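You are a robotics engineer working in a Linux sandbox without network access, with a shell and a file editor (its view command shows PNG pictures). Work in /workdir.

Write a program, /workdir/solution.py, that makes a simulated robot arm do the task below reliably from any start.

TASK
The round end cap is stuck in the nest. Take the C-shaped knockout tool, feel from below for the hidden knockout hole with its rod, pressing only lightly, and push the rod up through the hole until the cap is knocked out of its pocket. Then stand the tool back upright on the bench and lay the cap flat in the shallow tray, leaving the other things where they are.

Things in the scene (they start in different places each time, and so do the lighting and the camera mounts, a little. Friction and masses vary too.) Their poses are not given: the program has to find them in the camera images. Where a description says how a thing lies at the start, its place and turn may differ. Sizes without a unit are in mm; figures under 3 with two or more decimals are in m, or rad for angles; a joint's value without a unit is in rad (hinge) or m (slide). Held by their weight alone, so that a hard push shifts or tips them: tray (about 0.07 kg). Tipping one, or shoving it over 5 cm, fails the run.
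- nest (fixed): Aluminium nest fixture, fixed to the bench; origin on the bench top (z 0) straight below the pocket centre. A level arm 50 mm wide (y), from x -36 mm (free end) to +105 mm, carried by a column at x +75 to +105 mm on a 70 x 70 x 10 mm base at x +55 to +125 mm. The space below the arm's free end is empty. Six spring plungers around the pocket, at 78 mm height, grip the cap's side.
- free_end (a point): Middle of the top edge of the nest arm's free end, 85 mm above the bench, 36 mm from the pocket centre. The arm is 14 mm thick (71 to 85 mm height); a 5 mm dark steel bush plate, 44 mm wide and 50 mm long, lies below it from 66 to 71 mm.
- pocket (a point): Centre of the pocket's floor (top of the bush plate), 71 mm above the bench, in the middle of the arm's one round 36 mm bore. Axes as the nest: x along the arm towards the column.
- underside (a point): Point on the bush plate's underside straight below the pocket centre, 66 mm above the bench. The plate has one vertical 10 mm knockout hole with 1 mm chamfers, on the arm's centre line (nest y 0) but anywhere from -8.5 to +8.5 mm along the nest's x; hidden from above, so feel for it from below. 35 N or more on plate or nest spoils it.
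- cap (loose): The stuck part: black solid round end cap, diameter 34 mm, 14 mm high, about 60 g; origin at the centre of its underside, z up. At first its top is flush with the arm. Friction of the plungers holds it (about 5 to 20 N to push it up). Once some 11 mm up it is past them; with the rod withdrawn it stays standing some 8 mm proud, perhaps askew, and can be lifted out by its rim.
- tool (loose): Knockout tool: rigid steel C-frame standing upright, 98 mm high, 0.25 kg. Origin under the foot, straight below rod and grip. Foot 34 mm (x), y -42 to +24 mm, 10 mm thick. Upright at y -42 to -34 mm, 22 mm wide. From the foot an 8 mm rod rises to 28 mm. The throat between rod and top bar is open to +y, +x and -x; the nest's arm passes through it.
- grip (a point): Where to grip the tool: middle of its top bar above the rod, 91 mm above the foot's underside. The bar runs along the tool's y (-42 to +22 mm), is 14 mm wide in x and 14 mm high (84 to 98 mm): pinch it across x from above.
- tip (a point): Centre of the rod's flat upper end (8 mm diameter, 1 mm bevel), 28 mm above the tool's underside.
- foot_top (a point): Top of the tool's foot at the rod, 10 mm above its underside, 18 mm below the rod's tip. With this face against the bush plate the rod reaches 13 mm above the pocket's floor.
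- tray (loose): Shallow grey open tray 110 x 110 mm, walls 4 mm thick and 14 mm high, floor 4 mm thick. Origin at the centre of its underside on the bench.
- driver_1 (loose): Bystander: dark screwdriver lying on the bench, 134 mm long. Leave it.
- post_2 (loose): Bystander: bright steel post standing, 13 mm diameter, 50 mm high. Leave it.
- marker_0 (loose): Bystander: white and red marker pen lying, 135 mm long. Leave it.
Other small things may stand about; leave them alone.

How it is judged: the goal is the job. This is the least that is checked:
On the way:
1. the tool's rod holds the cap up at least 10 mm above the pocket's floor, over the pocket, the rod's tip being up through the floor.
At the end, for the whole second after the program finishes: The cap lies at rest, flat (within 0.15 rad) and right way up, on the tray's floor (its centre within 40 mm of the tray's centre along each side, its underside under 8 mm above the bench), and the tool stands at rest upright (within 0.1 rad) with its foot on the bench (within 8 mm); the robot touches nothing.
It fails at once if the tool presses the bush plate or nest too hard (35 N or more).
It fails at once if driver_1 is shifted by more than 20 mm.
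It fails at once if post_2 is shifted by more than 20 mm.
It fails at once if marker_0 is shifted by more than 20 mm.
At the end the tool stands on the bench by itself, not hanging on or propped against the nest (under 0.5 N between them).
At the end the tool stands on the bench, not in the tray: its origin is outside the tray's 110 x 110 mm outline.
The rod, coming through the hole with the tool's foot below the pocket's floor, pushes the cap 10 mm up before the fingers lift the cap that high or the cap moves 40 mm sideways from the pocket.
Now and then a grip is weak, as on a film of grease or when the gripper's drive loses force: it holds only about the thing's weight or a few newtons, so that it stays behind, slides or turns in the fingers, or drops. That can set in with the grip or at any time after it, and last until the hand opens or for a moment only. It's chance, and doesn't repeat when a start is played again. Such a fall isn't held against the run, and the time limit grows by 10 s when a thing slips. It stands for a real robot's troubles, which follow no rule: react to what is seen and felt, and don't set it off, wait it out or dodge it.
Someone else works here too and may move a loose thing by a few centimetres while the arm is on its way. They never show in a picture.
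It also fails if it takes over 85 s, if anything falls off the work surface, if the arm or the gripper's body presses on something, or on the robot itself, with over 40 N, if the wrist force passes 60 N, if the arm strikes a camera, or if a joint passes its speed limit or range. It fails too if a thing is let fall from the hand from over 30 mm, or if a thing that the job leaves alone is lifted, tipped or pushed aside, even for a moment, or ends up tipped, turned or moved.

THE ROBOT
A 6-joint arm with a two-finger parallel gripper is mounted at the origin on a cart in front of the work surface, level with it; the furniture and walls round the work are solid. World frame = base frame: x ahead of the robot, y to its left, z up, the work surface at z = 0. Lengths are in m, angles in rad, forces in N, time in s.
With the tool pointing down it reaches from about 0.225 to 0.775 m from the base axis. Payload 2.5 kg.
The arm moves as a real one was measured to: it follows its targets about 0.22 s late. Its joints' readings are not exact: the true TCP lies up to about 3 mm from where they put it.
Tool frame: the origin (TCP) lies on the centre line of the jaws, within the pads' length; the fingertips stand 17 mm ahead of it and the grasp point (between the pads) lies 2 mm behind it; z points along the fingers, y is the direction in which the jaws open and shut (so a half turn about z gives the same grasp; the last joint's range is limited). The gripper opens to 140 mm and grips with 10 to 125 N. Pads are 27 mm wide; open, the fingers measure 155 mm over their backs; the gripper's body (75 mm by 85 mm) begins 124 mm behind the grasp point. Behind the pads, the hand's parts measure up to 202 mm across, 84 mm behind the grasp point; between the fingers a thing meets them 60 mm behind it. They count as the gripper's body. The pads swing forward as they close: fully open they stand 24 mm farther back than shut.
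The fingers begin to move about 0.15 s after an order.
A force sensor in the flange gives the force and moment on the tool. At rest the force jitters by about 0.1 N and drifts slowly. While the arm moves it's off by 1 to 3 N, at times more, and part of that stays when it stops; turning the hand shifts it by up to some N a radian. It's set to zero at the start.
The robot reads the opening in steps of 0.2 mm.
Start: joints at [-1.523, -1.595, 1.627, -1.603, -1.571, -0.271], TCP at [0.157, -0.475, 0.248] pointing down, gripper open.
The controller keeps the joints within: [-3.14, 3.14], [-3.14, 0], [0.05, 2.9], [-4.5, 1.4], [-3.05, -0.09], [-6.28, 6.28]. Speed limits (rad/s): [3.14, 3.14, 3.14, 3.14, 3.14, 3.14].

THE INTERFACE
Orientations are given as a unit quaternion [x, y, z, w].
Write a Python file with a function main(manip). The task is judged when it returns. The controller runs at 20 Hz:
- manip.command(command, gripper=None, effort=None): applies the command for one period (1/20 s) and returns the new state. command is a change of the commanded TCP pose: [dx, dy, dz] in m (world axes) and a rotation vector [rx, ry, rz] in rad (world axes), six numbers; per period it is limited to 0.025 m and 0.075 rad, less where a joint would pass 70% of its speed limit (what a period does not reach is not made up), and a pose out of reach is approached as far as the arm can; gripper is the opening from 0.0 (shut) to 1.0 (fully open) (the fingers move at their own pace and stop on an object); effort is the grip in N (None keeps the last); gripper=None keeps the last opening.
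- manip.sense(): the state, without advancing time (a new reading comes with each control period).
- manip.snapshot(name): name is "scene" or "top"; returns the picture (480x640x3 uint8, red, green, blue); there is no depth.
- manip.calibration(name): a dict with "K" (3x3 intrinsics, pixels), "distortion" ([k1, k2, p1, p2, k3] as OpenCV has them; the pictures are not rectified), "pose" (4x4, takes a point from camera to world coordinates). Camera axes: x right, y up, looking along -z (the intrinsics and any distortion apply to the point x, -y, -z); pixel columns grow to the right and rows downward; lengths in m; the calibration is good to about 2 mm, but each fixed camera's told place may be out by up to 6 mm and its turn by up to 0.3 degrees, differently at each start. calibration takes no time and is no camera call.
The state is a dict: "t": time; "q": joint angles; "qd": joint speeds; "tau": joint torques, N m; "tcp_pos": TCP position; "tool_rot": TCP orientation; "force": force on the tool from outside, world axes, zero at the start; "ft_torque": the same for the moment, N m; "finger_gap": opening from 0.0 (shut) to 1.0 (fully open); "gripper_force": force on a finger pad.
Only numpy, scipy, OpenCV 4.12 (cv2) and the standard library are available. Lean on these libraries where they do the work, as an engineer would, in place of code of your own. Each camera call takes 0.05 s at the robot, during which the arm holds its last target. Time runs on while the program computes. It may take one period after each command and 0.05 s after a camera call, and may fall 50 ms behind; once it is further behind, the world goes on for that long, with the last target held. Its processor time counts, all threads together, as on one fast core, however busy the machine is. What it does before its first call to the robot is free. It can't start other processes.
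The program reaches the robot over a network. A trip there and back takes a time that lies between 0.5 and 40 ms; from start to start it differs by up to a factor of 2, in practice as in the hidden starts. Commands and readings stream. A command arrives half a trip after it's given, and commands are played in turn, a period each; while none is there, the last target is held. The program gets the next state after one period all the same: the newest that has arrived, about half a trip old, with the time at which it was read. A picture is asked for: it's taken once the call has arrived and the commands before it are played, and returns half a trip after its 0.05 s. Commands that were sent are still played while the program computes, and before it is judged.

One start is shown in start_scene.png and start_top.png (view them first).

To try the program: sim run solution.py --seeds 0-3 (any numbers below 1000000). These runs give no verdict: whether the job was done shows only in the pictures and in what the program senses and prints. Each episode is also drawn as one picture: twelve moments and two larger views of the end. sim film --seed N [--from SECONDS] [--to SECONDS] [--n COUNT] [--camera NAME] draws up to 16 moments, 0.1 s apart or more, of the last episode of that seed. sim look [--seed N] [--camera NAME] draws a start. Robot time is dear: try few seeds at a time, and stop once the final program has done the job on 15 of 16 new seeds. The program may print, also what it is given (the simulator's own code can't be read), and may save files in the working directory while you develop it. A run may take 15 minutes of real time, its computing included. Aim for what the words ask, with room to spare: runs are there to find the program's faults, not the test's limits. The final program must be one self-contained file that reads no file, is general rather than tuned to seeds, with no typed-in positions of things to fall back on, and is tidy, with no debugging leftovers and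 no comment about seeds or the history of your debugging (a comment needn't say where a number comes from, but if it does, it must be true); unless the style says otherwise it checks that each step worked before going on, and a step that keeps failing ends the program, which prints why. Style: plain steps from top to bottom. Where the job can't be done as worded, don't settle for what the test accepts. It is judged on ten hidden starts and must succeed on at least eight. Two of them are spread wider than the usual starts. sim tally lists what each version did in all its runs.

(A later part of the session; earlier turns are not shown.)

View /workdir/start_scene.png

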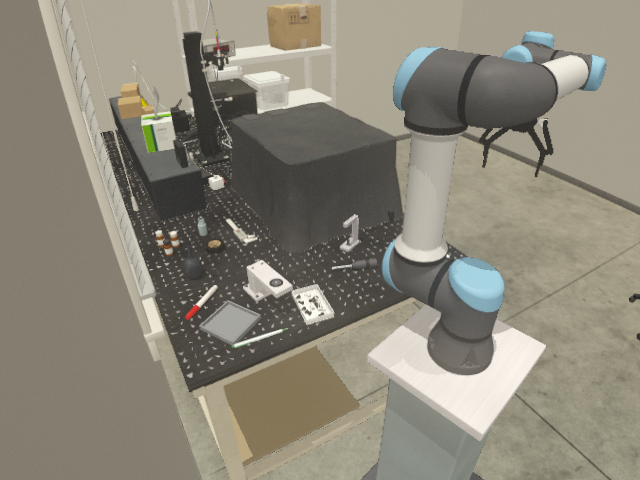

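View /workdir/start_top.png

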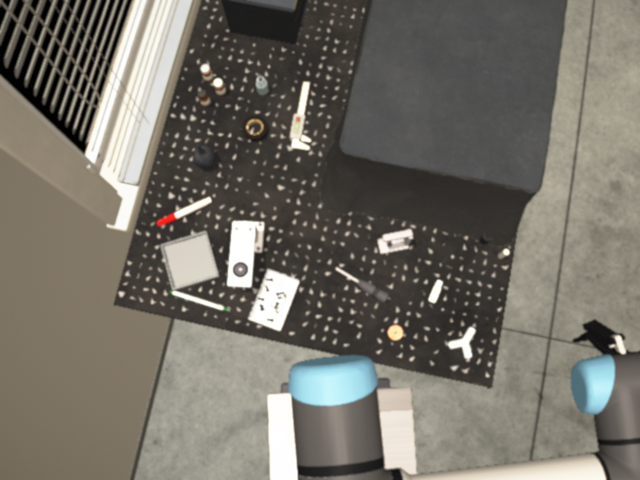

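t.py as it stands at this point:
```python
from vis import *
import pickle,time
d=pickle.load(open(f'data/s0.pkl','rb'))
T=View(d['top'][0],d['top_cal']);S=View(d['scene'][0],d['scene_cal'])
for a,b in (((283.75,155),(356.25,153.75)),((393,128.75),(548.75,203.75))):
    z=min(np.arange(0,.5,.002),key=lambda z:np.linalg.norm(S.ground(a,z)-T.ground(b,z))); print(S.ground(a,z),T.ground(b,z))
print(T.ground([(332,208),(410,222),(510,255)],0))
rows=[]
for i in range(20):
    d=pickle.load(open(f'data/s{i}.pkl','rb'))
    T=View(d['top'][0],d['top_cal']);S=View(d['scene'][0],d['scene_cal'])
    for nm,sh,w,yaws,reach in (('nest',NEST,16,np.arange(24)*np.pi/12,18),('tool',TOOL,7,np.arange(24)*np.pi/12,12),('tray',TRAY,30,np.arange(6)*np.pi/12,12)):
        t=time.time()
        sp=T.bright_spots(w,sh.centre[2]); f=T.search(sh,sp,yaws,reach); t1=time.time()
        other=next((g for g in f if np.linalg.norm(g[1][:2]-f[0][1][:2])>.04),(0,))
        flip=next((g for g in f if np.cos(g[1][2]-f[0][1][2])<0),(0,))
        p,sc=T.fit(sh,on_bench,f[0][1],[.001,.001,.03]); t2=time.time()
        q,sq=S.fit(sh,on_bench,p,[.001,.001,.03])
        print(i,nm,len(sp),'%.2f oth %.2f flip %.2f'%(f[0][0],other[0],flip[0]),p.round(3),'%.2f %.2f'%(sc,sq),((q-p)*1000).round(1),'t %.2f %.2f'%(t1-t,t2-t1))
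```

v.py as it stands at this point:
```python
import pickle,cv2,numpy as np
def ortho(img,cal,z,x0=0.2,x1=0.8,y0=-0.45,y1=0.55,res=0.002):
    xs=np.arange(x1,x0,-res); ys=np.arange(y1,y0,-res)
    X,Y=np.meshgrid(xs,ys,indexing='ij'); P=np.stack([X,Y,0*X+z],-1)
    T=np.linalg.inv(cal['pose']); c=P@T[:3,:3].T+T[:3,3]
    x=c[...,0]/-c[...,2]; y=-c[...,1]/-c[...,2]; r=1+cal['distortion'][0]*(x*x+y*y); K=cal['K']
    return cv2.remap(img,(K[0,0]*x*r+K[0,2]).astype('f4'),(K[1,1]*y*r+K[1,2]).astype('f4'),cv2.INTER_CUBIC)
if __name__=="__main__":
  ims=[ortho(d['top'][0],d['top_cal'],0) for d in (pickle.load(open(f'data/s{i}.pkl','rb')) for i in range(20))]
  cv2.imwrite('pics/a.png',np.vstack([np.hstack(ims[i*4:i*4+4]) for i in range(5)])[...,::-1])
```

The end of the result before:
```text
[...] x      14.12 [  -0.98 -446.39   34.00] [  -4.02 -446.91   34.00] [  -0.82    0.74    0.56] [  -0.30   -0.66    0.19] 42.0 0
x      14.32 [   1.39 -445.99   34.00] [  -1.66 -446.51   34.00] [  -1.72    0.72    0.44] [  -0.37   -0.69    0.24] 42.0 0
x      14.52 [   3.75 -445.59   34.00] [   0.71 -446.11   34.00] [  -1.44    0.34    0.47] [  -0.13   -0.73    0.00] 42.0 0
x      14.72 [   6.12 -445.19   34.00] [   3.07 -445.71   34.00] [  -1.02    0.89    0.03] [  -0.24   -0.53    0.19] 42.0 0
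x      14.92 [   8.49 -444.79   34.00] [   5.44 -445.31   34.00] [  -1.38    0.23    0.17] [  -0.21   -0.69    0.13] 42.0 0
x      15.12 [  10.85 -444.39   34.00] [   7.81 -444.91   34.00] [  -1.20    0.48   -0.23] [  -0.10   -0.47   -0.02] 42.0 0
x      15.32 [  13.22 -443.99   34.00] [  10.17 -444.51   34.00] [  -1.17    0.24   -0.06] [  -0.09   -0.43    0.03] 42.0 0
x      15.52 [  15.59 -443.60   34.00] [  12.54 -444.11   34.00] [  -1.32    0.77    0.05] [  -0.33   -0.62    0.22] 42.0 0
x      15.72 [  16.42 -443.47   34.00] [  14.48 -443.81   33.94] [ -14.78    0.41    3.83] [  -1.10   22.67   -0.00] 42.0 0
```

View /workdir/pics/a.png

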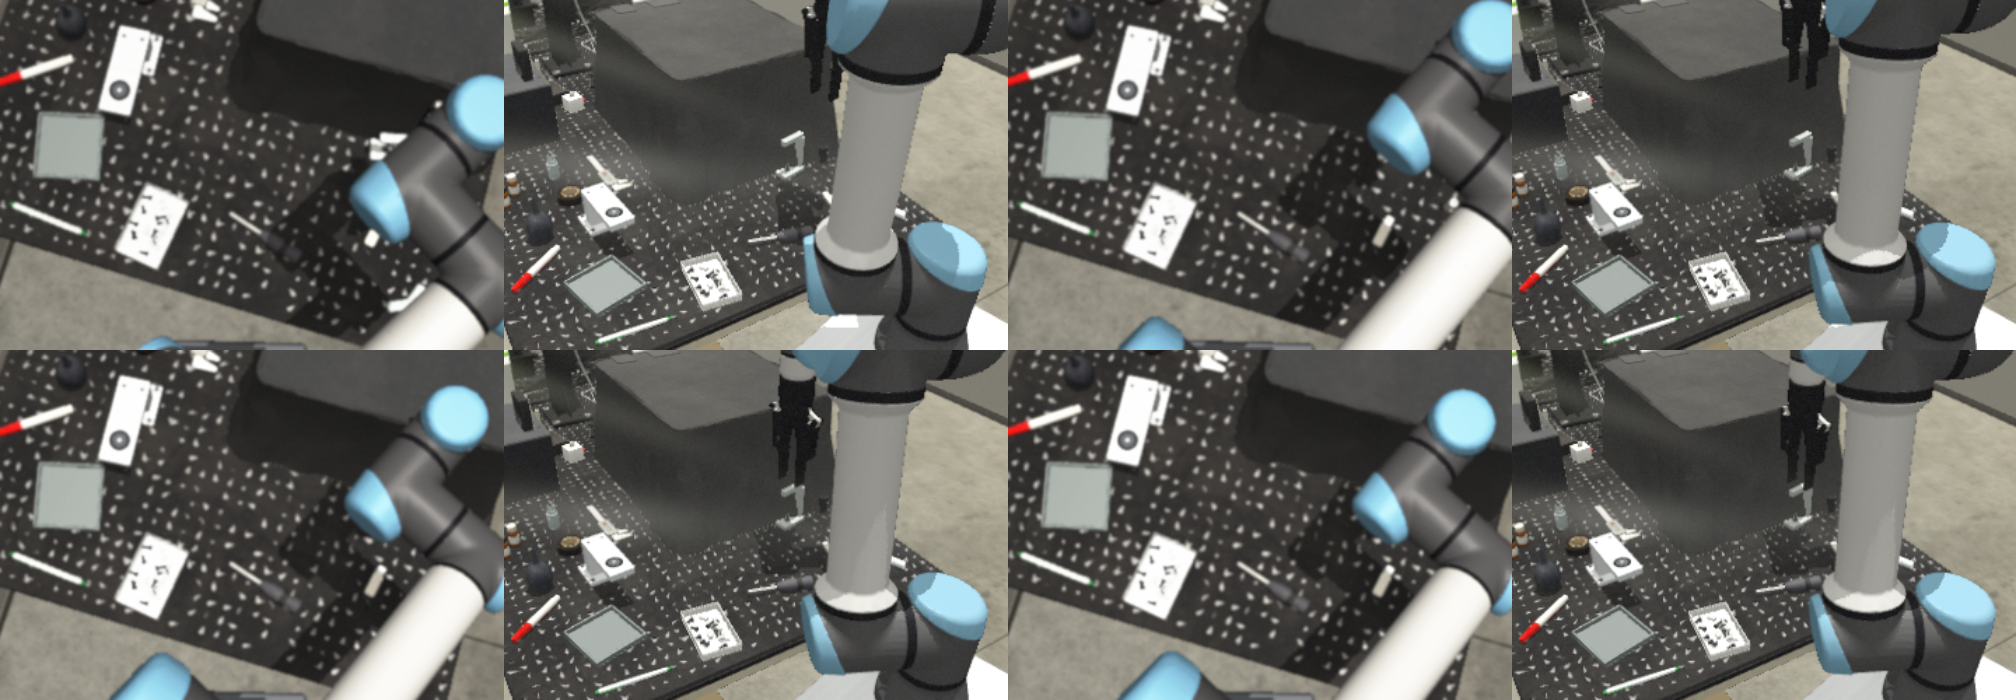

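```bash
cd /workdir; cat > solution.py <<'E'
"""Knock the end cap out of the nest with the C-shaped tool, stand the tool back, lay the cap in the tray.

The cameras place things to about a centimetre, by matching drawn shapes with the pictures.
The rest is done by touch: the rod feels the nest arm's free end, the tool's upright feels the
arm's side, and the rod then slides along the bush plate until it meets the hole.
"""
from collections import deque

import cv2
import numpy as np
from scipy.optimize import least_squares
from scipy.spatial.transform import Rotation

cv2.setNumThreads(1)

MM = 1e-3
PERIOD = 0.05
UP = np.array([0., 0., 1.])
TRIES = 4

FULL_OPENING = 140 * MM
FINGERTIPS = 17 * MM            # ahead of the TCP
GRIP_HEIGHT = 91 * MM           # of the tool's bar above its underside
ARM_TOP = 85 * MM               # of the nest
CAP_HEIGHT = 14 * MM
TRAY_FLOOR = 4 * MM
TOOL_OPENING, TOOL_EFFORT = 42 * MM, 100
CAP_OPENING, CAP_EFFORT = 50 * MM, 50

# Heights of the tool's underside above the bench, in mm.
CARRY_Z = 58                    # clear of the things on the bench
END_Z = 50                      # rod level with the nest's arm
PASS_Z = 30                     # rod passes below the bush plate
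PLATE_Z = 38                    # rod's tip on the bush plate
SEATED_Z = 56                   # foot on the bush plate, cap past the plungers


class Trouble(Exception):
    """A step did not work."""


class Bump(Trouble):
    """The hand, or what it holds, met something unexpected."""


class Slip(Trouble):
    """The grip has gone weak or empty."""


def yaw_matrix(yaw):
    c, s = np.cos(yaw), np.sin(yaw)
    return np.array([[c, -s, 0], [s, c, 0], [0, 0, 1]])


def wrap(angle, period=2 * np.pi):
    return (angle + period / 2) % period - period / 2


class Frame:
    """A level frame. Calling it turns local millimetres into world metres."""

    def __init__(self, origin, yaw):
        self.origin, self.yaw = np.array(origin, float), wrap(yaw)
        self.rot = yaw_matrix(yaw)
        self.x, self.y = self.rot[:, 0], self.rot[:, 1]

    def __call__(self, x, y, z):
        return self.origin + self.rot @ np.array([x, y, z]) * MM

    def local(self, point):
        return (point - self.origin) @ self.rot / MM

    def anchor(self, axis, point, value):
        """Shifts the frame along one axis so that `point` gets the coordinate `value`."""
        self.origin = self.origin + self.rot[:, axis] * (self.local(point)[axis] - value) * MM

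    def distance(self, other):
        return np.linalg.norm((self.origin - other.origin)[:2])


# ------------------------------------------------------------------ shapes
# A part is a list of faces (corners, outward normal, paint). Faces of one paint share one brightness.

TOP, SIDE, DARK, FLOOR = 1, 2, 6, 7         # SIDE to SIDE + 3 are a box's four sides
USUAL_SHADE = np.array([0, 1, .65, .65, .65, .65, .1, 1], np.float32)


def prism(outline, z0, z1, top=TOP, side=None):
    low, high = (np.c_[outline, np.full(len(outline), z)] * MM for z in (z0, z1))
    faces = [(high, UP, top)]
    for i in range(len(outline) if z1 > z0 else 0):
        corners = np.array([low[i - 1], low[i], high[i], high[i - 1]])
        faces.append((corners, np.cross(low[i] - low[i - 1], UP), side or SIDE + i))
    return faces


def box(x0, x1, y0, y1, z0, z1, top=TOP):
    return prism([(x0, y0), (x1, y0), (x1, y1), (x0, y1)], z0, z1, top)


def dark_cylinder(radius, z0, z1, sides):
    angles = np.arange(sides) * 2 * np.pi / sides
    return prism(radius * np.c_[np.cos(angles), np.sin(angles)], z0, z1, DARK, DARK)


class Shape:
    """Convex parts, lowest first. `width` is that of its bright patch in the top picture, in pixels."""

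    def __init__(self, name, parts, width, symmetry=2 * np.pi):
        faces = [face for part in parts for face in part]
        self.name, self.width, self.symmetry = name, width, symmetry
        self.points = np.vstack([face[0] for face in faces])
        self.normals = np.array([face[1] for face in faces])
        self.paints = [face[2] for face in faces]
        self.starts = np.cumsum([0] + [len(face[0]) for face in faces])
        self.centre = (self.points.min(0) + self.points.max(0)) / 2


NEST = Shape("nest", [box(55, 125, -35, 35, 0, 10), box(75, 105, -25, 25, 10, 71),
                      box(-36, 105, -25, 25, 71, 85), dark_cylinder(18, 85, 85, 16)], 16)
TOOL = Shape("tool", [box(-17, 17, -42, 24, 0, 10), box(-11, 11, -42, -34, 10, 84),
                      dark_cylinder(4, 10, 28, 6), box(-7, 7, -42, 22, 84, 98)], 7)
TRAY = Shape("tray", [box(-55, 55, -55, 55, 0, 14), box(-51, 51, -51, 51, 14, 14, FLOOR)], 30, np.pi / 2)


# ------------------------------------------------------------------ seeing

class View:
    """One picture with its calibration; `error` is how far the camera's told place is out."""

    def __init__(self, picture, calibration, error):
        pose = np.array(calibration["pose"])
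        self.grey = picture.min(axis=2).astype(np.float32)
        self.K, self.distortion = np.array(calibration["K"]), np.array(calibration["distortion"])
        self.eye, self.axes = pose[:3, 3] - error, pose[:3, :3] * [1, -1, -1]

    def project(self, points):
        local = (np.atleast_2d(points) - self.eye) @ self.axes
        return cv2.projectPoints(local, np.zeros(3), np.zeros(3), self.K, self.distortion)[0][:, 0]

    def unproject(self, pixels, z):
        flat = cv2.undistortPoints(np.array(pixels, float).reshape(-1, 1, 2), self.K, self.distortion)[:, 0]
        rays = np.c_[flat, np.ones(len(flat))] @ self.axes.T
        return self.eye + rays * (z - self.eye[2]) / rays[:, 2:]

    def bench_shade(self):
        middle = self.project([.5, 0, 0])[0].astype(int)
        return np.median(self.crop((middle - 80, middle + 80)))

    def window(self, shape, pose, margin):
        pixels = self.project(shape.points @ pose.rot.T + pose.origin)
        size = np.array(self.grey.shape[::-1])
        low = np.clip(pixels.min(0) - margin, 0, size - 8).astype(int)
        return low, np.clip(pixels.max(0) + margin, low + 8, size).astype(int)

    def crop(self, window):
        (u0, v0), (u1, v1) = window
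        return self.grey[v0:v1, u0:u1]

    def draw(self, shape, pose, window, zoom=1):
        low, high = window
        points = shape.points @ pose.rot.T + pose.origin
        pixels = np.round(((self.project(points) - low + .5) * zoom - .5) * 16).astype(np.int32)
        facing = np.sum((shape.normals @ pose.rot.T) * (self.eye - points[shape.starts[:-1]]), axis=1) > 0
        canvas = np.zeros((high - low)[::-1] * zoom, np.uint8)
        for i in np.flatnonzero(facing):
            cv2.fillConvexPoly(canvas, pixels[shape.starts[i]:shape.starts[i + 1]], shape.paints[i], shift=4)
        return canvas

    def erase(self, shape, pose):
        window = self.window(shape, pose, 4)
        covered = cv2.dilate(self.draw(shape, pose, window), np.ones((5, 5))) > 0
        self.crop(window)[covered] = self.bench_shade()

    def misfit(self, shape, pose, window):
        """The picture minus the drawn shape, each paint being given its best brightness."""
        seen = self.crop(window)
        canvas = self.draw(shape, pose, window, zoom=4)
        layers = [cv2.resize(cv2.compare(canvas, paint, cv2.CMP_EQ), seen.shape[::-1], interpolation=cv2.INTER_AREA)
                  for paint in [0] + sorted(set(shape.paints))]
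        cover = cv2.GaussianBlur(np.dstack(layers).astype(np.float32), (5, 5), .9).reshape(seen.size, -1) / 255
        shades = np.linalg.solve(cover.T @ cover + .01 * np.eye(len(layers)), cover.T @ seen.ravel())
        return seen.ravel() - cover @ shades

    def fit(self, shape, guess):
        """Refines a pose. Returns the share of the picture's variance that it explains, and the pose."""
        window = self.window(shape, guess, 7)

        def pose(change):
            return Frame(guess(change[0], change[1], 0), guess.yaw + .03 * change[2])

        def misfit(change):
            return self.misfit(shape, pose(change), window)

        def slopes(change):
            return np.array([(misfit(change + step) - misfit(change - step)) / 2 for step in np.eye(3)]).T

        best = least_squares(misfit, np.zeros(3), slopes, method="dogbox", loss="soft_l1", f_scale=25,
                             max_nfev=10, ftol=2e-3)
        return 1 - best.fun.var() / (self.crop(window).var() + 1), pose(best.x)

    def search(self, shape, spots, yaws, reach, count):
        """The `count` best distinct template matches within `reach` pixels of the spots."""
        matches = []
        for spot in spots:
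            for yaw in yaws:
                offset = yaw_matrix(yaw) @ shape.centre
                pose = Frame((spot - offset) * [1, 1, 0], yaw)
                inner, outer = self.window(shape, pose, 5), self.window(shape, pose, 5 + reach)
                template = cv2.GaussianBlur(USUAL_SHADE[self.draw(shape, pose, inner)], (3, 3), .8)
                _, score, _, at = cv2.minMaxLoc(cv2.matchTemplate(self.crop(outer), template, cv2.TM_CCOEFF_NORMED))
                pixel = self.project(pose.origin + offset) + at + outer[0] - inner[0]
                matches.append((score, Frame(self.unproject(pixel, offset[2])[0] - offset, yaw)))
        best = []
        for _, pose in sorted(matches, key=lambda match: -match[0]):
            if all(pose.distance(p) > .03 or abs(wrap(pose.yaw - p.yaw, shape.symmetry)) > 1 for p in best):
                best.append(pose)
            if len(best) == count:
                break
        return best

    def bright_spots(self, shape):
        """Middles of the bright patches within the robot's reach that are about as wide as the shape."""
        depth = cv2.distanceTransform((self.grey > self.bench_shade() + 40).astype(np.uint8), cv2.DIST_L2, 3)
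        depth = cv2.GaussianBlur(depth, (0, 0), shape.width / 3)
        peaks = depth == cv2.dilate(depth, np.ones((15, 15)))
        peaks &= (depth > shape.width / 4) & (depth < 2 * shape.width)
        spots = self.unproject(np.argwhere(peaks)[:, ::-1], shape.centre[2]) if peaks.any() else []
        return [spot for spot in spots if spot[0] > .2 and .25 < np.hypot(*spot[:2]) < .78]


class Cameras:
    def __init__(self, manip):
        self.manip = manip
        self.error = {"top": np.zeros(3), "scene": np.zeros(3)}

    def look(self, name):
        return View(self.manip.snapshot(name), self.manip.calibration(name), self.error[name])

    def reconcile(self, nest):
        """Both cameras are out by some mm: takes the mean of their views of the nest as the truth."""
        score, other = self.follow(NEST, nest, self.look("scene"))
        if score < .5 or other.distance(nest) > .03:
            return nest
        half = (other.origin - nest.origin) / 2
        self.error = {"top": -half, "scene": half}
        return Frame(nest.origin + half, nest.yaw + wrap(other.yaw - nest.yaw) / 2)

    @staticmethod
    def find(shape, top):
        """Searches the whole top picture."""
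        guesses = top.search(shape, top.bright_spots(shape), np.arange(0, shape.symmetry - .1, np.pi / 12), 16, 3)
        score, pose = max((top.fit(shape, guess) for guess in guesses), key=lambda fit: fit[0], default=(0, None))
        if score < .6:
            raise Trouble(f"the {shape.name} is not to be seen standing on the bench")
        return pose

    @staticmethod
    def follow(shape, last, view):
        """Searches within a few cm of the last known pose. Returns the score and the pose."""
        spot = last.origin + last.rot @ shape.centre
        guesses = view.search(shape, [spot], last.yaw + np.arange(-3, 4) * .2, 28, 1)
        return max((view.fit(shape, guess) for guess in [last] + guesses), key=lambda fit: fit[0])

    def check(self, shape, last, name, least_score):
        """The thing's present pose as one camera sees it, or the last one if the view is blocked."""
        score, pose = self.follow(shape, last, self.look(name))
        print("DBG check", shape.name, name, round(score, 2), last.local(pose.origin).round(1), round(pose.yaw - last.yaw, 2))
        return pose if score > least_score else last


class BenchMap:
    """Room on the bench. The bare bench is dark with small light marks; furniture is wide and has none."""

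    def __init__(self, top):
        self.top = top
        grey = top.grey.astype(np.uint8)
        centre = top.project([.45, 0, 0])
        pixel = np.linalg.norm(np.diff(top.unproject([centre[0], centre[0] + [1, 0]], 0), axis=0))

        def distance_to(mask):
            return cv2.distanceTransform((~mask).astype(np.uint8), cv2.DIST_L2, 5) * pixel

        smooth = cv2.medianBlur(grey, 9).astype(int)
        around = cv2.medianBlur(grey, 51).astype(int)
        _, labels, stats, _ = cv2.connectedComponentsWithStats((grey > around + 45).astype(np.uint8))
        small = stats[:, 2:4].max(axis=1) * pixel < 25 * MM
        marks = small[labels] & (around < top.bench_shade() + 35)
        self.to_things = distance_to((abs(smooth - around) > 14) | ((labels > 0) & ~small[labels]))
        self.to_furniture = np.maximum(distance_to(distance_to(marks) > .05) - .04, 0)

    def read(self, table, points):
        u, v = np.clip(self.top.project(points), 0, np.array(table.shape[::-1]) - 1).astype(int).T
        return table[v, u]

    def lean_for(self, tool):
        """The hand's lean about the tool's bar that keeps its knuckles off the furniture."""
        behind, here, ahead = self.read(self.to_furniture, np.array([tool(x, 0, 0) for x in (-40, 0, 40)]))
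        return 0 if here > .06 else .2 if behind >= ahead else -.2

    def free_spot(self, near, nest, tray):
        """A roomy place for the tool close to `near`, on the side of the nest that its upright faces."""
        spots = np.array([nest(x, y, 0) for x in range(-250, 100, 8) for y in range(-450, -100, 8)])
        radius = np.hypot(spots[:, 0], spots[:, 1])
        spots = spots[(radius > .33) & (radius < .65) & (np.linalg.norm(spots - tray.origin, axis=1) > .16)]
        feet = spots + nest.rot @ (TOOL.centre * [1, 1, 0])
        room = np.minimum(self.read(self.to_things, feet), self.read(self.to_furniture, feet) - .015)
        best = np.argmax(np.minimum(room, .06) - .05 * np.linalg.norm((spots - near)[:, :2], axis=1))
        print("DBG spot", spots[best].round(3), room[best].round(3))
        if room[best] < .035:
            raise Trouble("there is no room on the bench for the tool")
        return Frame(spots[best], nest.yaw)


def find_cap(top, first_top, nest, near):
    """The pose of the cap's underside close to `near`; the first picture shows its look, and the place without it."""
    return None


# ------------------------------------------------------------------ moving and feeling

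def hand_pose(yaw, lean=0.):
    """Fingers down, jaws along `yaw`; a positive lean tips the wrist back, against that direction."""
    return Rotation.from_euler("ZYZX", [yaw, -lean, -np.pi / 2, np.pi])


class Arm:
    def __init__(self, manip):
        self.manip = manip
        self.state = manip.sense()
        self.target = np.array(self.state["tcp_pos"])
        self.attitude = Rotation.from_quat(self.state["tool_rot"])
        self.forces = deque([self.state["force"]], maxlen=4)
        self.held = None                # least gap and pad force of a sound grip, while something is held

    @property
    def pos(self):
        return np.array(self.state["tcp_pos"])

    @property
    def force(self):
        return np.array(self.state["force"])

    @property
    def gap(self):
        return self.state["finger_gap"] * FULL_OPENING

    def steady_force(self):
        return np.mean(self.forces, axis=0)

    def step(self, target=None, attitude=None, opening=None, effort=None):
        target = self.target if target is None else target
        attitude = self.attitude if attitude is None else attitude
        change = np.r_[target - self.target, (attitude * self.attitude.inv()).as_rotvec()]
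        self.state = self.manip.command(change, None if opening is None else opening / FULL_OPENING, effort)
        self.target, self.attitude = np.array(target), attitude
        self.forces.append(self.force)
        if self.held and (self.gap < self.held[0] or self.state["gripper_force"] < self.held[1]):
            self.held = None
            raise Slip(f"the grip gave way (gap {self.gap / MM:.0f} mm, {self.state['gripper_force']:.0f} N)")

    def wait(self, seconds):
        for _ in range(round(seconds / PERIOD)):
            self.step()

    def move(self, goal, attitude=None, speed=.3, limit=15., settle=.0, opening=None):
        """A smooth straight move, then `settle` seconds of rest. Backs off if the force changes by `limit`."""
        start, first = self.target, self.attitude
        turn = np.zeros(3) if attitude is None else (attitude * first.inv()).as_rotvec()
        length = np.linalg.norm(goal - start)
        duration = max(1.5 * length / speed, np.sqrt(5 * length), 1.5 * np.linalg.norm(turn), PERIOD)
        steps = int(np.ceil(duration / PERIOD))
        rest = self.steady_force()
        for i in range(1, steps + round(settle / PERIOD) + 1):
            share = min(i / steps, 1)
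            share = share ** 2 * (3 - 2 * share)
            self.step(start + (goal - start) * share, Rotation.from_rotvec(turn * share) * first, opening)
            push = self.force - rest
            if np.linalg.norm(push) > limit:
                self.back_off(self.pos + 4 * MM * push / np.linalg.norm(push))
                raise Bump(f"met {np.linalg.norm(push):.0f} N on the way, at {self.pos.round(3)}")

    def back_off(self, goal):
        for _ in range(8):
            way = goal - self.target
            self.step(self.target + way * min(1, .02 / (np.linalg.norm(way) + 1e-9)))

    def touch(self, direction, reach, speed, what, back=1.5 * MM, threshold=2.5):
        """Feels along `direction`, then stands `back` from the contact.

        Returns the TCP position at the contact and, for a level touch, how far to the left of the hand it was.
        """
        rest, rest_moment = self.steady_force(), self.state["ft_torque"][2]
        for _ in range(int(reach / speed / PERIOD) + 5):
            self.step(self.target + direction * speed * PERIOD)
            pressure = (rest - self.force) @ direction
            if pressure > threshold:
                break
        else:
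            raise Trouble(f"did not feel {what}")
        give = (.04 if direction[2] else .11) * MM          # of hand and tool, per newton
        contact = self.pos - direction * pressure * give
        pressures, moments = [], []
        for _ in range(5):
            self.step(contact - direction * back)
            pressures.append((rest - self.force) @ direction)
            moments.append(self.state["ft_torque"][2] - rest_moment)
        return contact, np.dot(moments, pressures) / (np.dot(pressures, pressures) + 1)

    def grip(self, effort, least, most, what):
        """Closes gently, tightens, and checks the width. From then on every step watches the grip."""
        for opening in np.arange(self.gap, least, -4 * MM):
            self.step(opening=opening, effort=20)
        self.step(opening=0)
        self.wait(.15)
        self.step(effort=effort)
        self.wait(.3)
        print("DBG grip", what, round(self.gap / MM, 1), round(self.state["gripper_force"]), self.force.round(1))
        if not least < self.gap < most:
            raise Trouble(f"the fingers closed to {self.gap / MM:.0f} mm, which is not {what}")
        self.held = (least, effort / 3)

    def release(self, opening):
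        self.held = None
        for width in np.linspace(self.gap, opening, 6)[1:]:
            self.step(opening=width)
        self.wait(.3)

    def rise(self, z):
        self.move(np.r_[self.target[:2], max(z, self.target[2])], limit=30)


# ------------------------------------------------------------------ the tool

def stand_clear(arm, point):
    """Goes to the right of `point` and nearer the base, from where the top camera sees it."""
    radius = np.hypot(point[0], point[1])
    goal = yaw_matrix(-.13 / radius) @ point * max(radius - .08, .3) / radius
    arm.move(np.r_[goal[:2], .2], speed=.45, settle=.2, opening=TOOL_OPENING)


def pick_up_tool(arm, cameras, bench, tool):
    """Grips the bar and lifts the tool to carrying height, looking again on the way in case it has been moved."""
    stand_clear(arm, tool.origin)
    tool = cameras.check(TOOL, tool, "top", .65)
    for _ in range(TRIES):
        lean = bench.lean_for(tool)
        attitude = hand_pose(tool.yaw, lean)
        along_hand = -attitude.apply(UP)
        bar = tool.origin + GRIP_HEIGHT * UP
        arm.move(bar + 50 * MM * along_hand, attitude, settle=.3)
        seen = cameras.check(TOOL, tool, "scene", .65)
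        if seen.distance(tool) < 7 * MM and abs(wrap(seen.yaw - tool.yaw)) < .15:
            break
        tool = seen
    print("DBG lean", lean)
    arm.move(bar, speed=.06, limit=5, settle=.25)
    if lean:
        # Leaning jaws rock the tool on to an edge of its foot; follow the bar there.
        edge = tool(-17 * np.sign(lean), 0, 0)
        arm.move(edge + Rotation.from_rotvec(-lean * tool.y).apply(bar - edge), settle=.1)
    arm.grip(TOOL_EFFORT, 6 * MM, 15.5 * MM, "the tool's bar")
    arm.move(arm.target + 15 * MM * UP, limit=30)
    arm.move(bar + CARRY_Z * MM * UP - .2 * lean * tool.x, hand_pose(tool.yaw))


def enter_nest(arm, nest, rod):
    """Feels the arm's free end with the rod, then slips the tool's throat over the arm.

    `rod` gives the TCP position that puts the tool's origin at a point of the nest; each touch corrects it.
    """
    if rod.local(arm.target)[0] > -70:
        arm.move(rod(-70, min(-70, max(-150, rod.local(arm.target)[1])), CARRY_Z), hand_pose(nest.yaw))
    arm.move(rod(-66, -8, CARRY_Z), hand_pose(nest.yaw))
    arm.move(rod(-54, -8, END_Z), settle=.3)
    contact, aside = arm.touch(nest.x, 28 * MM, .011, "the nest's free end", back=5 * MM)
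    print("DBG x", rod.local(contact).round(1), "aside", round(aside / MM, 1))
    if abs(aside) > 16 * MM:
        raise Trouble("the tool sits askew in the fingers")
    rod.anchor(0, contact, -40)
    nest.anchor(0, contact, -40)
    arm.move(rod(-45, -8, PASS_Z), limit=8, settle=.1)
    arm.move(rod(-13, -8, PASS_Z), speed=.04, limit=5, settle=.2)


def feel_plate(arm, rod):
    """Finds the arm's centre line with the upright and the plate's height with the rod, short of the hole."""
    contact, _ = arm.touch(rod.y, 32 * MM, .011, "the side of the nest's arm", back=9 * MM)
    print("DBG y", rod.local(contact).round(1))
    rod.anchor(1, contact, 9)
    arm.move(rod(-13, 0, PLATE_Z - 4), limit=20, settle=.3)
    contact, _ = arm.touch(UP, 16 * MM, .004, "the bush plate", back=0)
    print("DBG z", rod.local(contact).round(1))
    rod.anchor(2, contact, PLATE_Z)
    return contact


def feel_for_hole(arm, rod):
    """Slides the rod along the plate, pressing lightly, until it loses contact at the hole's chamfer."""
    arm.move(rod(-13, 0, PLATE_Z - .6), limit=30, settle=.35)
    rest = arm.steady_force()
    arm.move(rod(-13, 0, PLATE_Z + .4), limit=30, settle=.25)
    pressing = False
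    for _ in range(round(8 / PERIOD)):
        pressure = (rest - arm.force)[2]
        here = rod.local(arm.pos)
        if pressing and pressure < 1.5:
            print("DBG edge", here.round(1))
            arm.move(rod(here[0] + 2.5, 0, PLATE_Z - .3), limit=30, settle=.3)
            return
        if here[0] > 9 or here[2] > PLATE_Z + 3:
            break
        pressing = pressing or pressure > 3
        rise = np.clip(.12 * (5 - pressure), -2, 2) * MM
        arm.step(arm.target + (rod.x * .005 * pressing + UP * rise) * PERIOD)
    raise Trouble("did not feel the knockout hole")


def push_out_cap(arm, rod):
    """Pushes the rod up, yielding sideways, until the foot seats on the plate; then draws it out again."""
    rest = arm.steady_force()
    for _ in range(round(10 / PERIOD)):
        load = arm.force - rest
        pressure, height = -load[2], rod.local(arm.pos)[2]
        in_chamfer, near_seat = height < PLATE_Z + 3, height > SEATED_Z - .8
        if near_seat and pressure > 6:
            break
        if pressure > 27 or height > SEATED_Z + 8:
            arm.back_off(arm.pos - 2 * MM * UP)
            raise Trouble(f"the push ended with {pressure:.0f} N, {height - PLATE_Z:.0f} mm into the hole")
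        speed = .003 if in_chamfer or height > SEATED_Z - 3 else .006
        speed *= np.clip((8 - pressure) / 5 if in_chamfer else (30 - pressure) / 12, -.3, 1)
        sideways = load * [1, 1, 0]
        sideways *= max(0, 1 - 1 / (np.linalg.norm(sideways) + 1e-9))
        arm.step(arm.target + (speed * UP + np.clip(.35 * sideways, -3, 3) * MM) * PERIOD)
    else:
        raise Trouble("the rod did not go up through the hole")
    print("DBG seat", rod.local(arm.pos).round(1), load.round(1))
    rod.anchor(2, arm.pos, SEATED_Z + .2)
    arm.step(arm.target - 2 * MM * UP)


def leave_nest(arm, rod):
    x, y, _ = rod.local(arm.target)
    arm.move(rod(x, y, PASS_Z), speed=.04, limit=25, settle=.1)
    arm.move(rod(-50, -3, PASS_Z), speed=.08, limit=8, settle=.1)
    arm.move(rod(-64, -3, CARRY_Z), limit=10)


def regrip_at_nest(arm, rod, nest):
    """Lets the tool's bar rest on the nest's arm, where it levels itself, and grips it afresh."""
    raise Trouble("todo")


def put_down_tool(arm, spot):
    """Lowers the tool on to the spot until the bench is felt, and lets go."""
    arm.move(spot(0, 0, CARRY_Z) + GRIP_HEIGHT * UP, hand_pose(spot.yaw), settle=.1)
    arm.move(spot(0, 0, 8) + GRIP_HEIGHT * UP, speed=.06, limit=6, settle=.25)
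    contact, _ = arm.touch(-UP, 25 * MM, .008, "the bench", back=0, threshold=3)
    print("DBG down", spot.local(contact).round(1))
    arm.release(TOOL_OPENING)
    arm.rise(.15)


# ------------------------------------------------------------------ the cap

def pick_cap_from_pocket(arm, nest):
    """Feels the nest's top with the open fingertips and grips the cap's rim just above it."""
    level = (ARM_TOP + FINGERTIPS) * UP
    arm.move(nest(0, 0, 40) + level, hand_pose(nest.yaw), opening=CAP_OPENING)
    arm.move(nest(0, 0, 4) + level, speed=.06, limit=6, settle=.25)
    contact, _ = arm.touch(-UP, 12 * MM, .006, "the nest's top", back=2 * MM)
    print("DBG top", nest.local(contact).round(1))
    arm.grip(CAP_EFFORT, 25 * MM, 38 * MM, "the cap")
    arm.move(arm.target + 22 * MM * UP, speed=.05, limit=25)


def lay_cap_in_tray(arm, cameras, tray):
    arm.move(np.r_[tray.origin[:2], arm.target[2]], settle=.2)
    tray = cameras.check(TRAY, tray, "scene", .45)
    arm.move(tray(0, 0, 50), settle=0)
    arm.move(tray(0, 0, 35), speed=.05, limit=6, settle=.25)
    contact, _ = arm.touch(-UP, 16 * MM, .007, "the tray's floor", back=0)
    print("DBG tray", tray.local(contact).round(1))
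    arm.release(CAP_OPENING)
    arm.rise(.15)
    return tray


def main(manip):
    arm, cameras = Arm(manip), Cameras(manip)
    nest = cameras.reconcile(cameras.find(NEST, cameras.look("top")))
    top = cameras.look("top")
    top.erase(NEST, nest)
    tool, tray = cameras.find(TOOL, top), cameras.find(TRAY, top)
    top.erase(TOOL, tool)
    bench = BenchMap(top)
    print("DBG", [(f.origin.round(3), round(f.yaw, 2)) for f in (nest, tool, tray)], cameras.error["top"].round(4))
    pick_up_tool(arm, cameras, bench, tool)
    rod = Frame(nest.origin + GRIP_HEIGHT * UP, nest.yaw)
    enter_nest(arm, nest, rod)
    feel_plate(arm, rod)
    feel_for_hole(arm, rod)
    push_out_cap(arm, rod)
    leave_nest(arm, rod)
    spot = bench.free_spot(arm.pos, nest, tray)
    arm.move(rod(-70, -70, CARRY_Z))
    put_down_tool(arm, spot)
    pick_cap_from_pocket(arm, nest)
    lay_cap_in_tray(arm, cameras, tray)
    stand_clear(arm, tray.origin)
    cameras.look("top"), cameras.look("scene")
E
cat > harness.py <<'E'

# ---- development harness
import pickle as _p, sys as _s, builtins as _b, traceback as _tb
_main = main
class _Spy:
    def __init__(s,m): s.m=m; s.log=[]; s.pics=[]; s.out=[]
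    def tag(s):
        f=_s._getframe(2); names=[]
        while f: names.append(f.f_code.co_name); f=f.f_back
        return next((n for n in names if n not in('step','wait','move','touch','grip','release','rise','back_off','look','check','<lambda>')),'')
    def command(s,c,g=None,e=None):
        st=s.m.command(c,g,e); s.log.append((s.tag(),np.array(c),g,e,st)); return st
    def sense(s): return s.m.sense()
    def calibration(s,n): return s.m.calibration(n)
    def snapshot(s,n):
        im=s.m.snapshot(n); s.pics.append((s.tag(),n,s.m.sense()['t'],im)); return im
def main(manip):
    global print
    spy=_Spy(manip)
    def print(*a):
        _b.print('%5.1f'%(spy.log[-1][4]['t'] if spy.log else 0),*a)
    key='%d'%abs(round(manip.calibration('top')['pose'][0][3]*1e6))
    _b.print('log',key)
    try: _main(spy)
    except Exception: _b.print(_tb.format_exc()[-600:])
    finally:
        spy.snapshot('top'); spy.snapshot('scene')
        _p.dump((spy.log,spy.pics,{n:manip.calibration(n) for n in('top','scene')}),open(f'/workdir/logs/{key}.pkl','wb'))
E
mkdir -p logs; cat > run.sh <<'E'
cat solution.py harness.py $2 > dev.py; sim run dev.py --seeds $1
E
cat > t.py <<'E'
from solution import *
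import pickle,time
class M:
    def __init__(s,d): s.d=d
    def snapshot(s,n): return s.d[n][0]
    def calibration(s,n): return s.d[n+'_cal']
ims=[]
for i in range(20):
    d=pickle.load(open(f'data/s{i}.pkl','rb')); c=Cameras(M(d)); t=time.time()
    nest=c.reconcile(c.find(NEST,c.look('top'))); top=c.look('top'); top.erase(NEST,nest)
    tool,tray=c.find(TOOL,top),c.find(TRAY,top); top.erase(TOOL,tool); b=BenchMap(top)
    sp=b.free_spot(nest(-64,0,0),nest,tray)
    print(i,[(f.origin[:2].round(3),round(f.yaw,2)) for f in (nest,tool,tray)],[round(c.look('top').fit(s,p)[0],2) for s,p in((NEST,nest),(TOOL,tool))],round(top.fit(TRAY,tray)[0],2),b.read(b.to_furniture,tool.origin),b.lean_for(tool),round(time.time()-t,2))
    im=d['top'][0].copy(); im[b.to_furniture==0,2]=160; im[b.to_things==0,0]=200;im[b.to_things==0,1]//=2
    cv2.polylines(im,[top.project(np.array([sp(x,y,0) for x,y in((-17,-42),(17,-42),(17,24),(-17,24))])).astype(np.int32)],True,(0,255,0))
    ims.append(im[130:400,110:560])
cv2.imwrite('pics/a.png',np.vstack([np.hstack(ims[i*4:i*4+4]) for i in range(5)])[...,::-1])
E
python3 t.py
```

View /workdir/pics/a.png

```text
DBG spot [ 0.482  0.064 -0.   ] 0.06
0 [(array([0.514, 0.165]), np.float64(-0.29)), (array([ 0.459, -0.137]), np.float64(0.2)), (array([0.451, 0.315]), np.float64(0.22))] [np.float64(0.91), np.float64(0.87)] 0.78 [0.07513539] 0 0.94
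DBG spot [ 0.466 -0.027 -0.   ] 0.061
1 [(array([0.494, 0.09 ]), np.float64(0.26)), (array([ 0.497, -0.13 ]), np.float64(0.17)), (array([0.561, 0.333]), np.float64(1.35))] [np.float64(0.88), np.float64(0.8)] 0.9 [0.] 0.2 0.91
DBG spot [ 0.477  0.045 -0.   ] 0.061
2 [(array([0.518, 0.169]), np.float64(-0.24)), (array([ 0.474, -0.135]), np.float64(-0.06)), (array([0.576, 0.335]), np.float64(0.28))] [np.float64(0.91), np.float64(0.92)] 0.89 [0.06318393] 0 0.87
DBG spot [ 0.463 -0.049 -0.   ] 0.061
3 [(array([0.508, 0.059]), np.float64(0.05)), (array([ 0.497, -0.158]), np.float64(-0.06)), (array([0.559, 0.352]), np.float64(1.44))] [np.float64(0.95), np.float64(0.84)] 0.93 [0.02880237] 0.2 0.88
DBG spot [ 0.501  0.058 -0.   ] 0.059
4 [(array([0.515, 0.164]), np.float64(-0.25)), (array([ 0.456, -0.088]), np.float64(-0.23)), (array([0.5  , 0.295]), np.float64(0.28))] [np.float64(0.95), np.float64(0.89)] 0.84 [0.08563113] 0 0.93
DBG spot [ 0.475 -0.07  -0.   ] 0.06
5 [(array([0.459, 0.095]), np.float64(-0.13)), (array([ 0.456, -0.102]), np.float64(0.07)), (array([0.488, 0.395]), np.float64(-0.07))] [np.float64(0.91), np.float64(0.91)] 0.86 [0.08669704] 0 0.95
DBG spot [ 0.456 -0.045 -0.   ] 0.063
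6 [(array([0.474, 0.06 ]), np.float64(-0.07)), (array([ 0.339, -0.318]), np.float64(-0.45)), (array([0.491, 0.329]), np.float64(1.3))] [np.float64(0.94), np.float64(0.88)] 0.91 [0.04161967] 0.2 0.97
DBG spot [ 0.452  0.046 -0.   ] 0.063
7 [(array([0.518, 0.142]), np.float64(-0.17)), (array([ 0.491, -0.214]), np.float64(-0.16)), (array([0.515, 0.236]), np.float64(0.28))] [np.float64(0.83), np.float64(0.84)] 0.86 [0.] 0.2 0.94
DBG spot [ 0.472 -0.068 -0.   ] 0.063
8 [(array([0.479, 0.13 ]), np.float64(0.18)), (array([ 0.456, -0.206]), np.float64(-0.37)), (array([0.502, 0.324]), np.float64(1.42))] [np.float64(0.94), np.float64(0.9)] 0.93 [0.06853214] 0 1.03
DBG spot [ 0.481 -0.004 -0.   ] 0.065
9 [(array([0.505, 0.107]), np.float64(0.16)), (array([ 0.42 , -0.269]), np.float64(-0.49)), (array([0.515, 0.275]), np.float64(-0.12))] [np.float64(0.93), np.float64(0.74)] 0.91 [0.07915313] 0 1.05
DBG spot [ 0.429  0.01  -0.   ] 0.06
10 [(array([0.454, 0.114]), np.float64(-0.22)), (array([ 0.473, -0.057]), np.float64(-0.02)), (array([0.486, 0.346]), np.float64(1.36))] [np.float64(0.87), np.float64(0.89)] 0.92 [0.07803448] 0 1.01
DBG spot [ 0.43  -0.065 -0.   ] 0.062
11 [(array([0.477, 0.065]), np.float64(-0.27)), (array([ 0.459, -0.165]), np.float64(-0.06)), (array([0.551, 0.218]), np.float64(0.1))] [np.float64(0.9), np.float64(0.93)] 0.86 [0.0646672] 0 1.02
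DBG spot [ 0.505  0.098 -0.   ] 0.066
12 [(array([0.567, 0.193]), np.float64(-0.2)), (array([ 0.495, -0.244]), np.float64(-0.04)), (array([0.488, 0.282]), np.float64(-0.03))] [np.float64(0.9), np.float64(0.84)] 0.9 [0.] 0.2 0.89
DBG spot [ 0.453  0.042 -0.   ] 0.062
13 [(array([0.463, 0.148]), np.float64(-0.15)), (array([ 0.46 , -0.218]), np.float64(-0.22)), (array([0.531, 0.379]), np.float64(0.01))] [np.float64(0.92), np.float64(0.9)] 0.89 [0.05969204] 0.2 1.16
DBG spot [ 0.469 -0.054 -0.   ] 0.062
14 [(array([0.541, 0.071]), np.float64(0.22)), (array([ 0.484, -0.039]), np.float64(0.6)), (array([0.561, 0.346]), np.float64(1.41))] [np.float64(0.94), np.float64(0.94)] 0.92 [0.07154364] 0 0.88
DBG spot [ 0.497  0.128 -0.   ] 0.063
15 [(array([0.51 , 0.252]), np.float64(-0.28)), (array([ 0.434, -0.085]), np.float64(0.01)), (array([0.471, 0.371]), np.float64(-0.06))] [np.float64(0.84), np.float64(0.88)] 0.93 [0.10382005] 0 1.11
DBG spot [ 0.476  0.066 -0.   ] 0.068
16 [(array([0.553, 0.165]), np.float64(-0.1)), (array([ 0.413, -0.31 ]), np.float64(-0.49)), (array([0.536, 0.333]), np.float64(0.1))] [np.float64(0.94), np.float64(0.86)] 0.88 [0.05487336] 0.2 0.88
DBG spot [ 0.473 -0.05  -0.   ] 0.063
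17 [(array([0.546, 0.052]), np.float64(-0.07)), (array([ 0.397, -0.135]), np.float64(-0.26)), (array([0.536, 0.363]), np.float64(0.05))] [np.float64(0.88), np.float64(0.87)] 0.9 [0.1359172] 0 1.23
DBG spot [ 0.461  0.049 -0.   ] 0.068
18 [(array([0.528, 0.141]), np.float64(-0.26)), (array([ 0.346, -0.293]), np.float64(0.23)), (array([0.584, 0.305]), np.float64(0.14))] [np.float64(0.92), np.float64(0.91)] 0.93 [0.09299977] 0 0.9
DBG spot [ 0.499  0.057 -0.   ] 0.059
19 [(array([0.567, 0.148]), np.float64(-0.26)), (array([ 0.499, -0.141]), np.float64(0.2)), (array([0.484, 0.364]), np.float64(-0.04))] [np.float64(0.92), np.float64(0.91)] 0.93 [0.] 0.2 0.91
```

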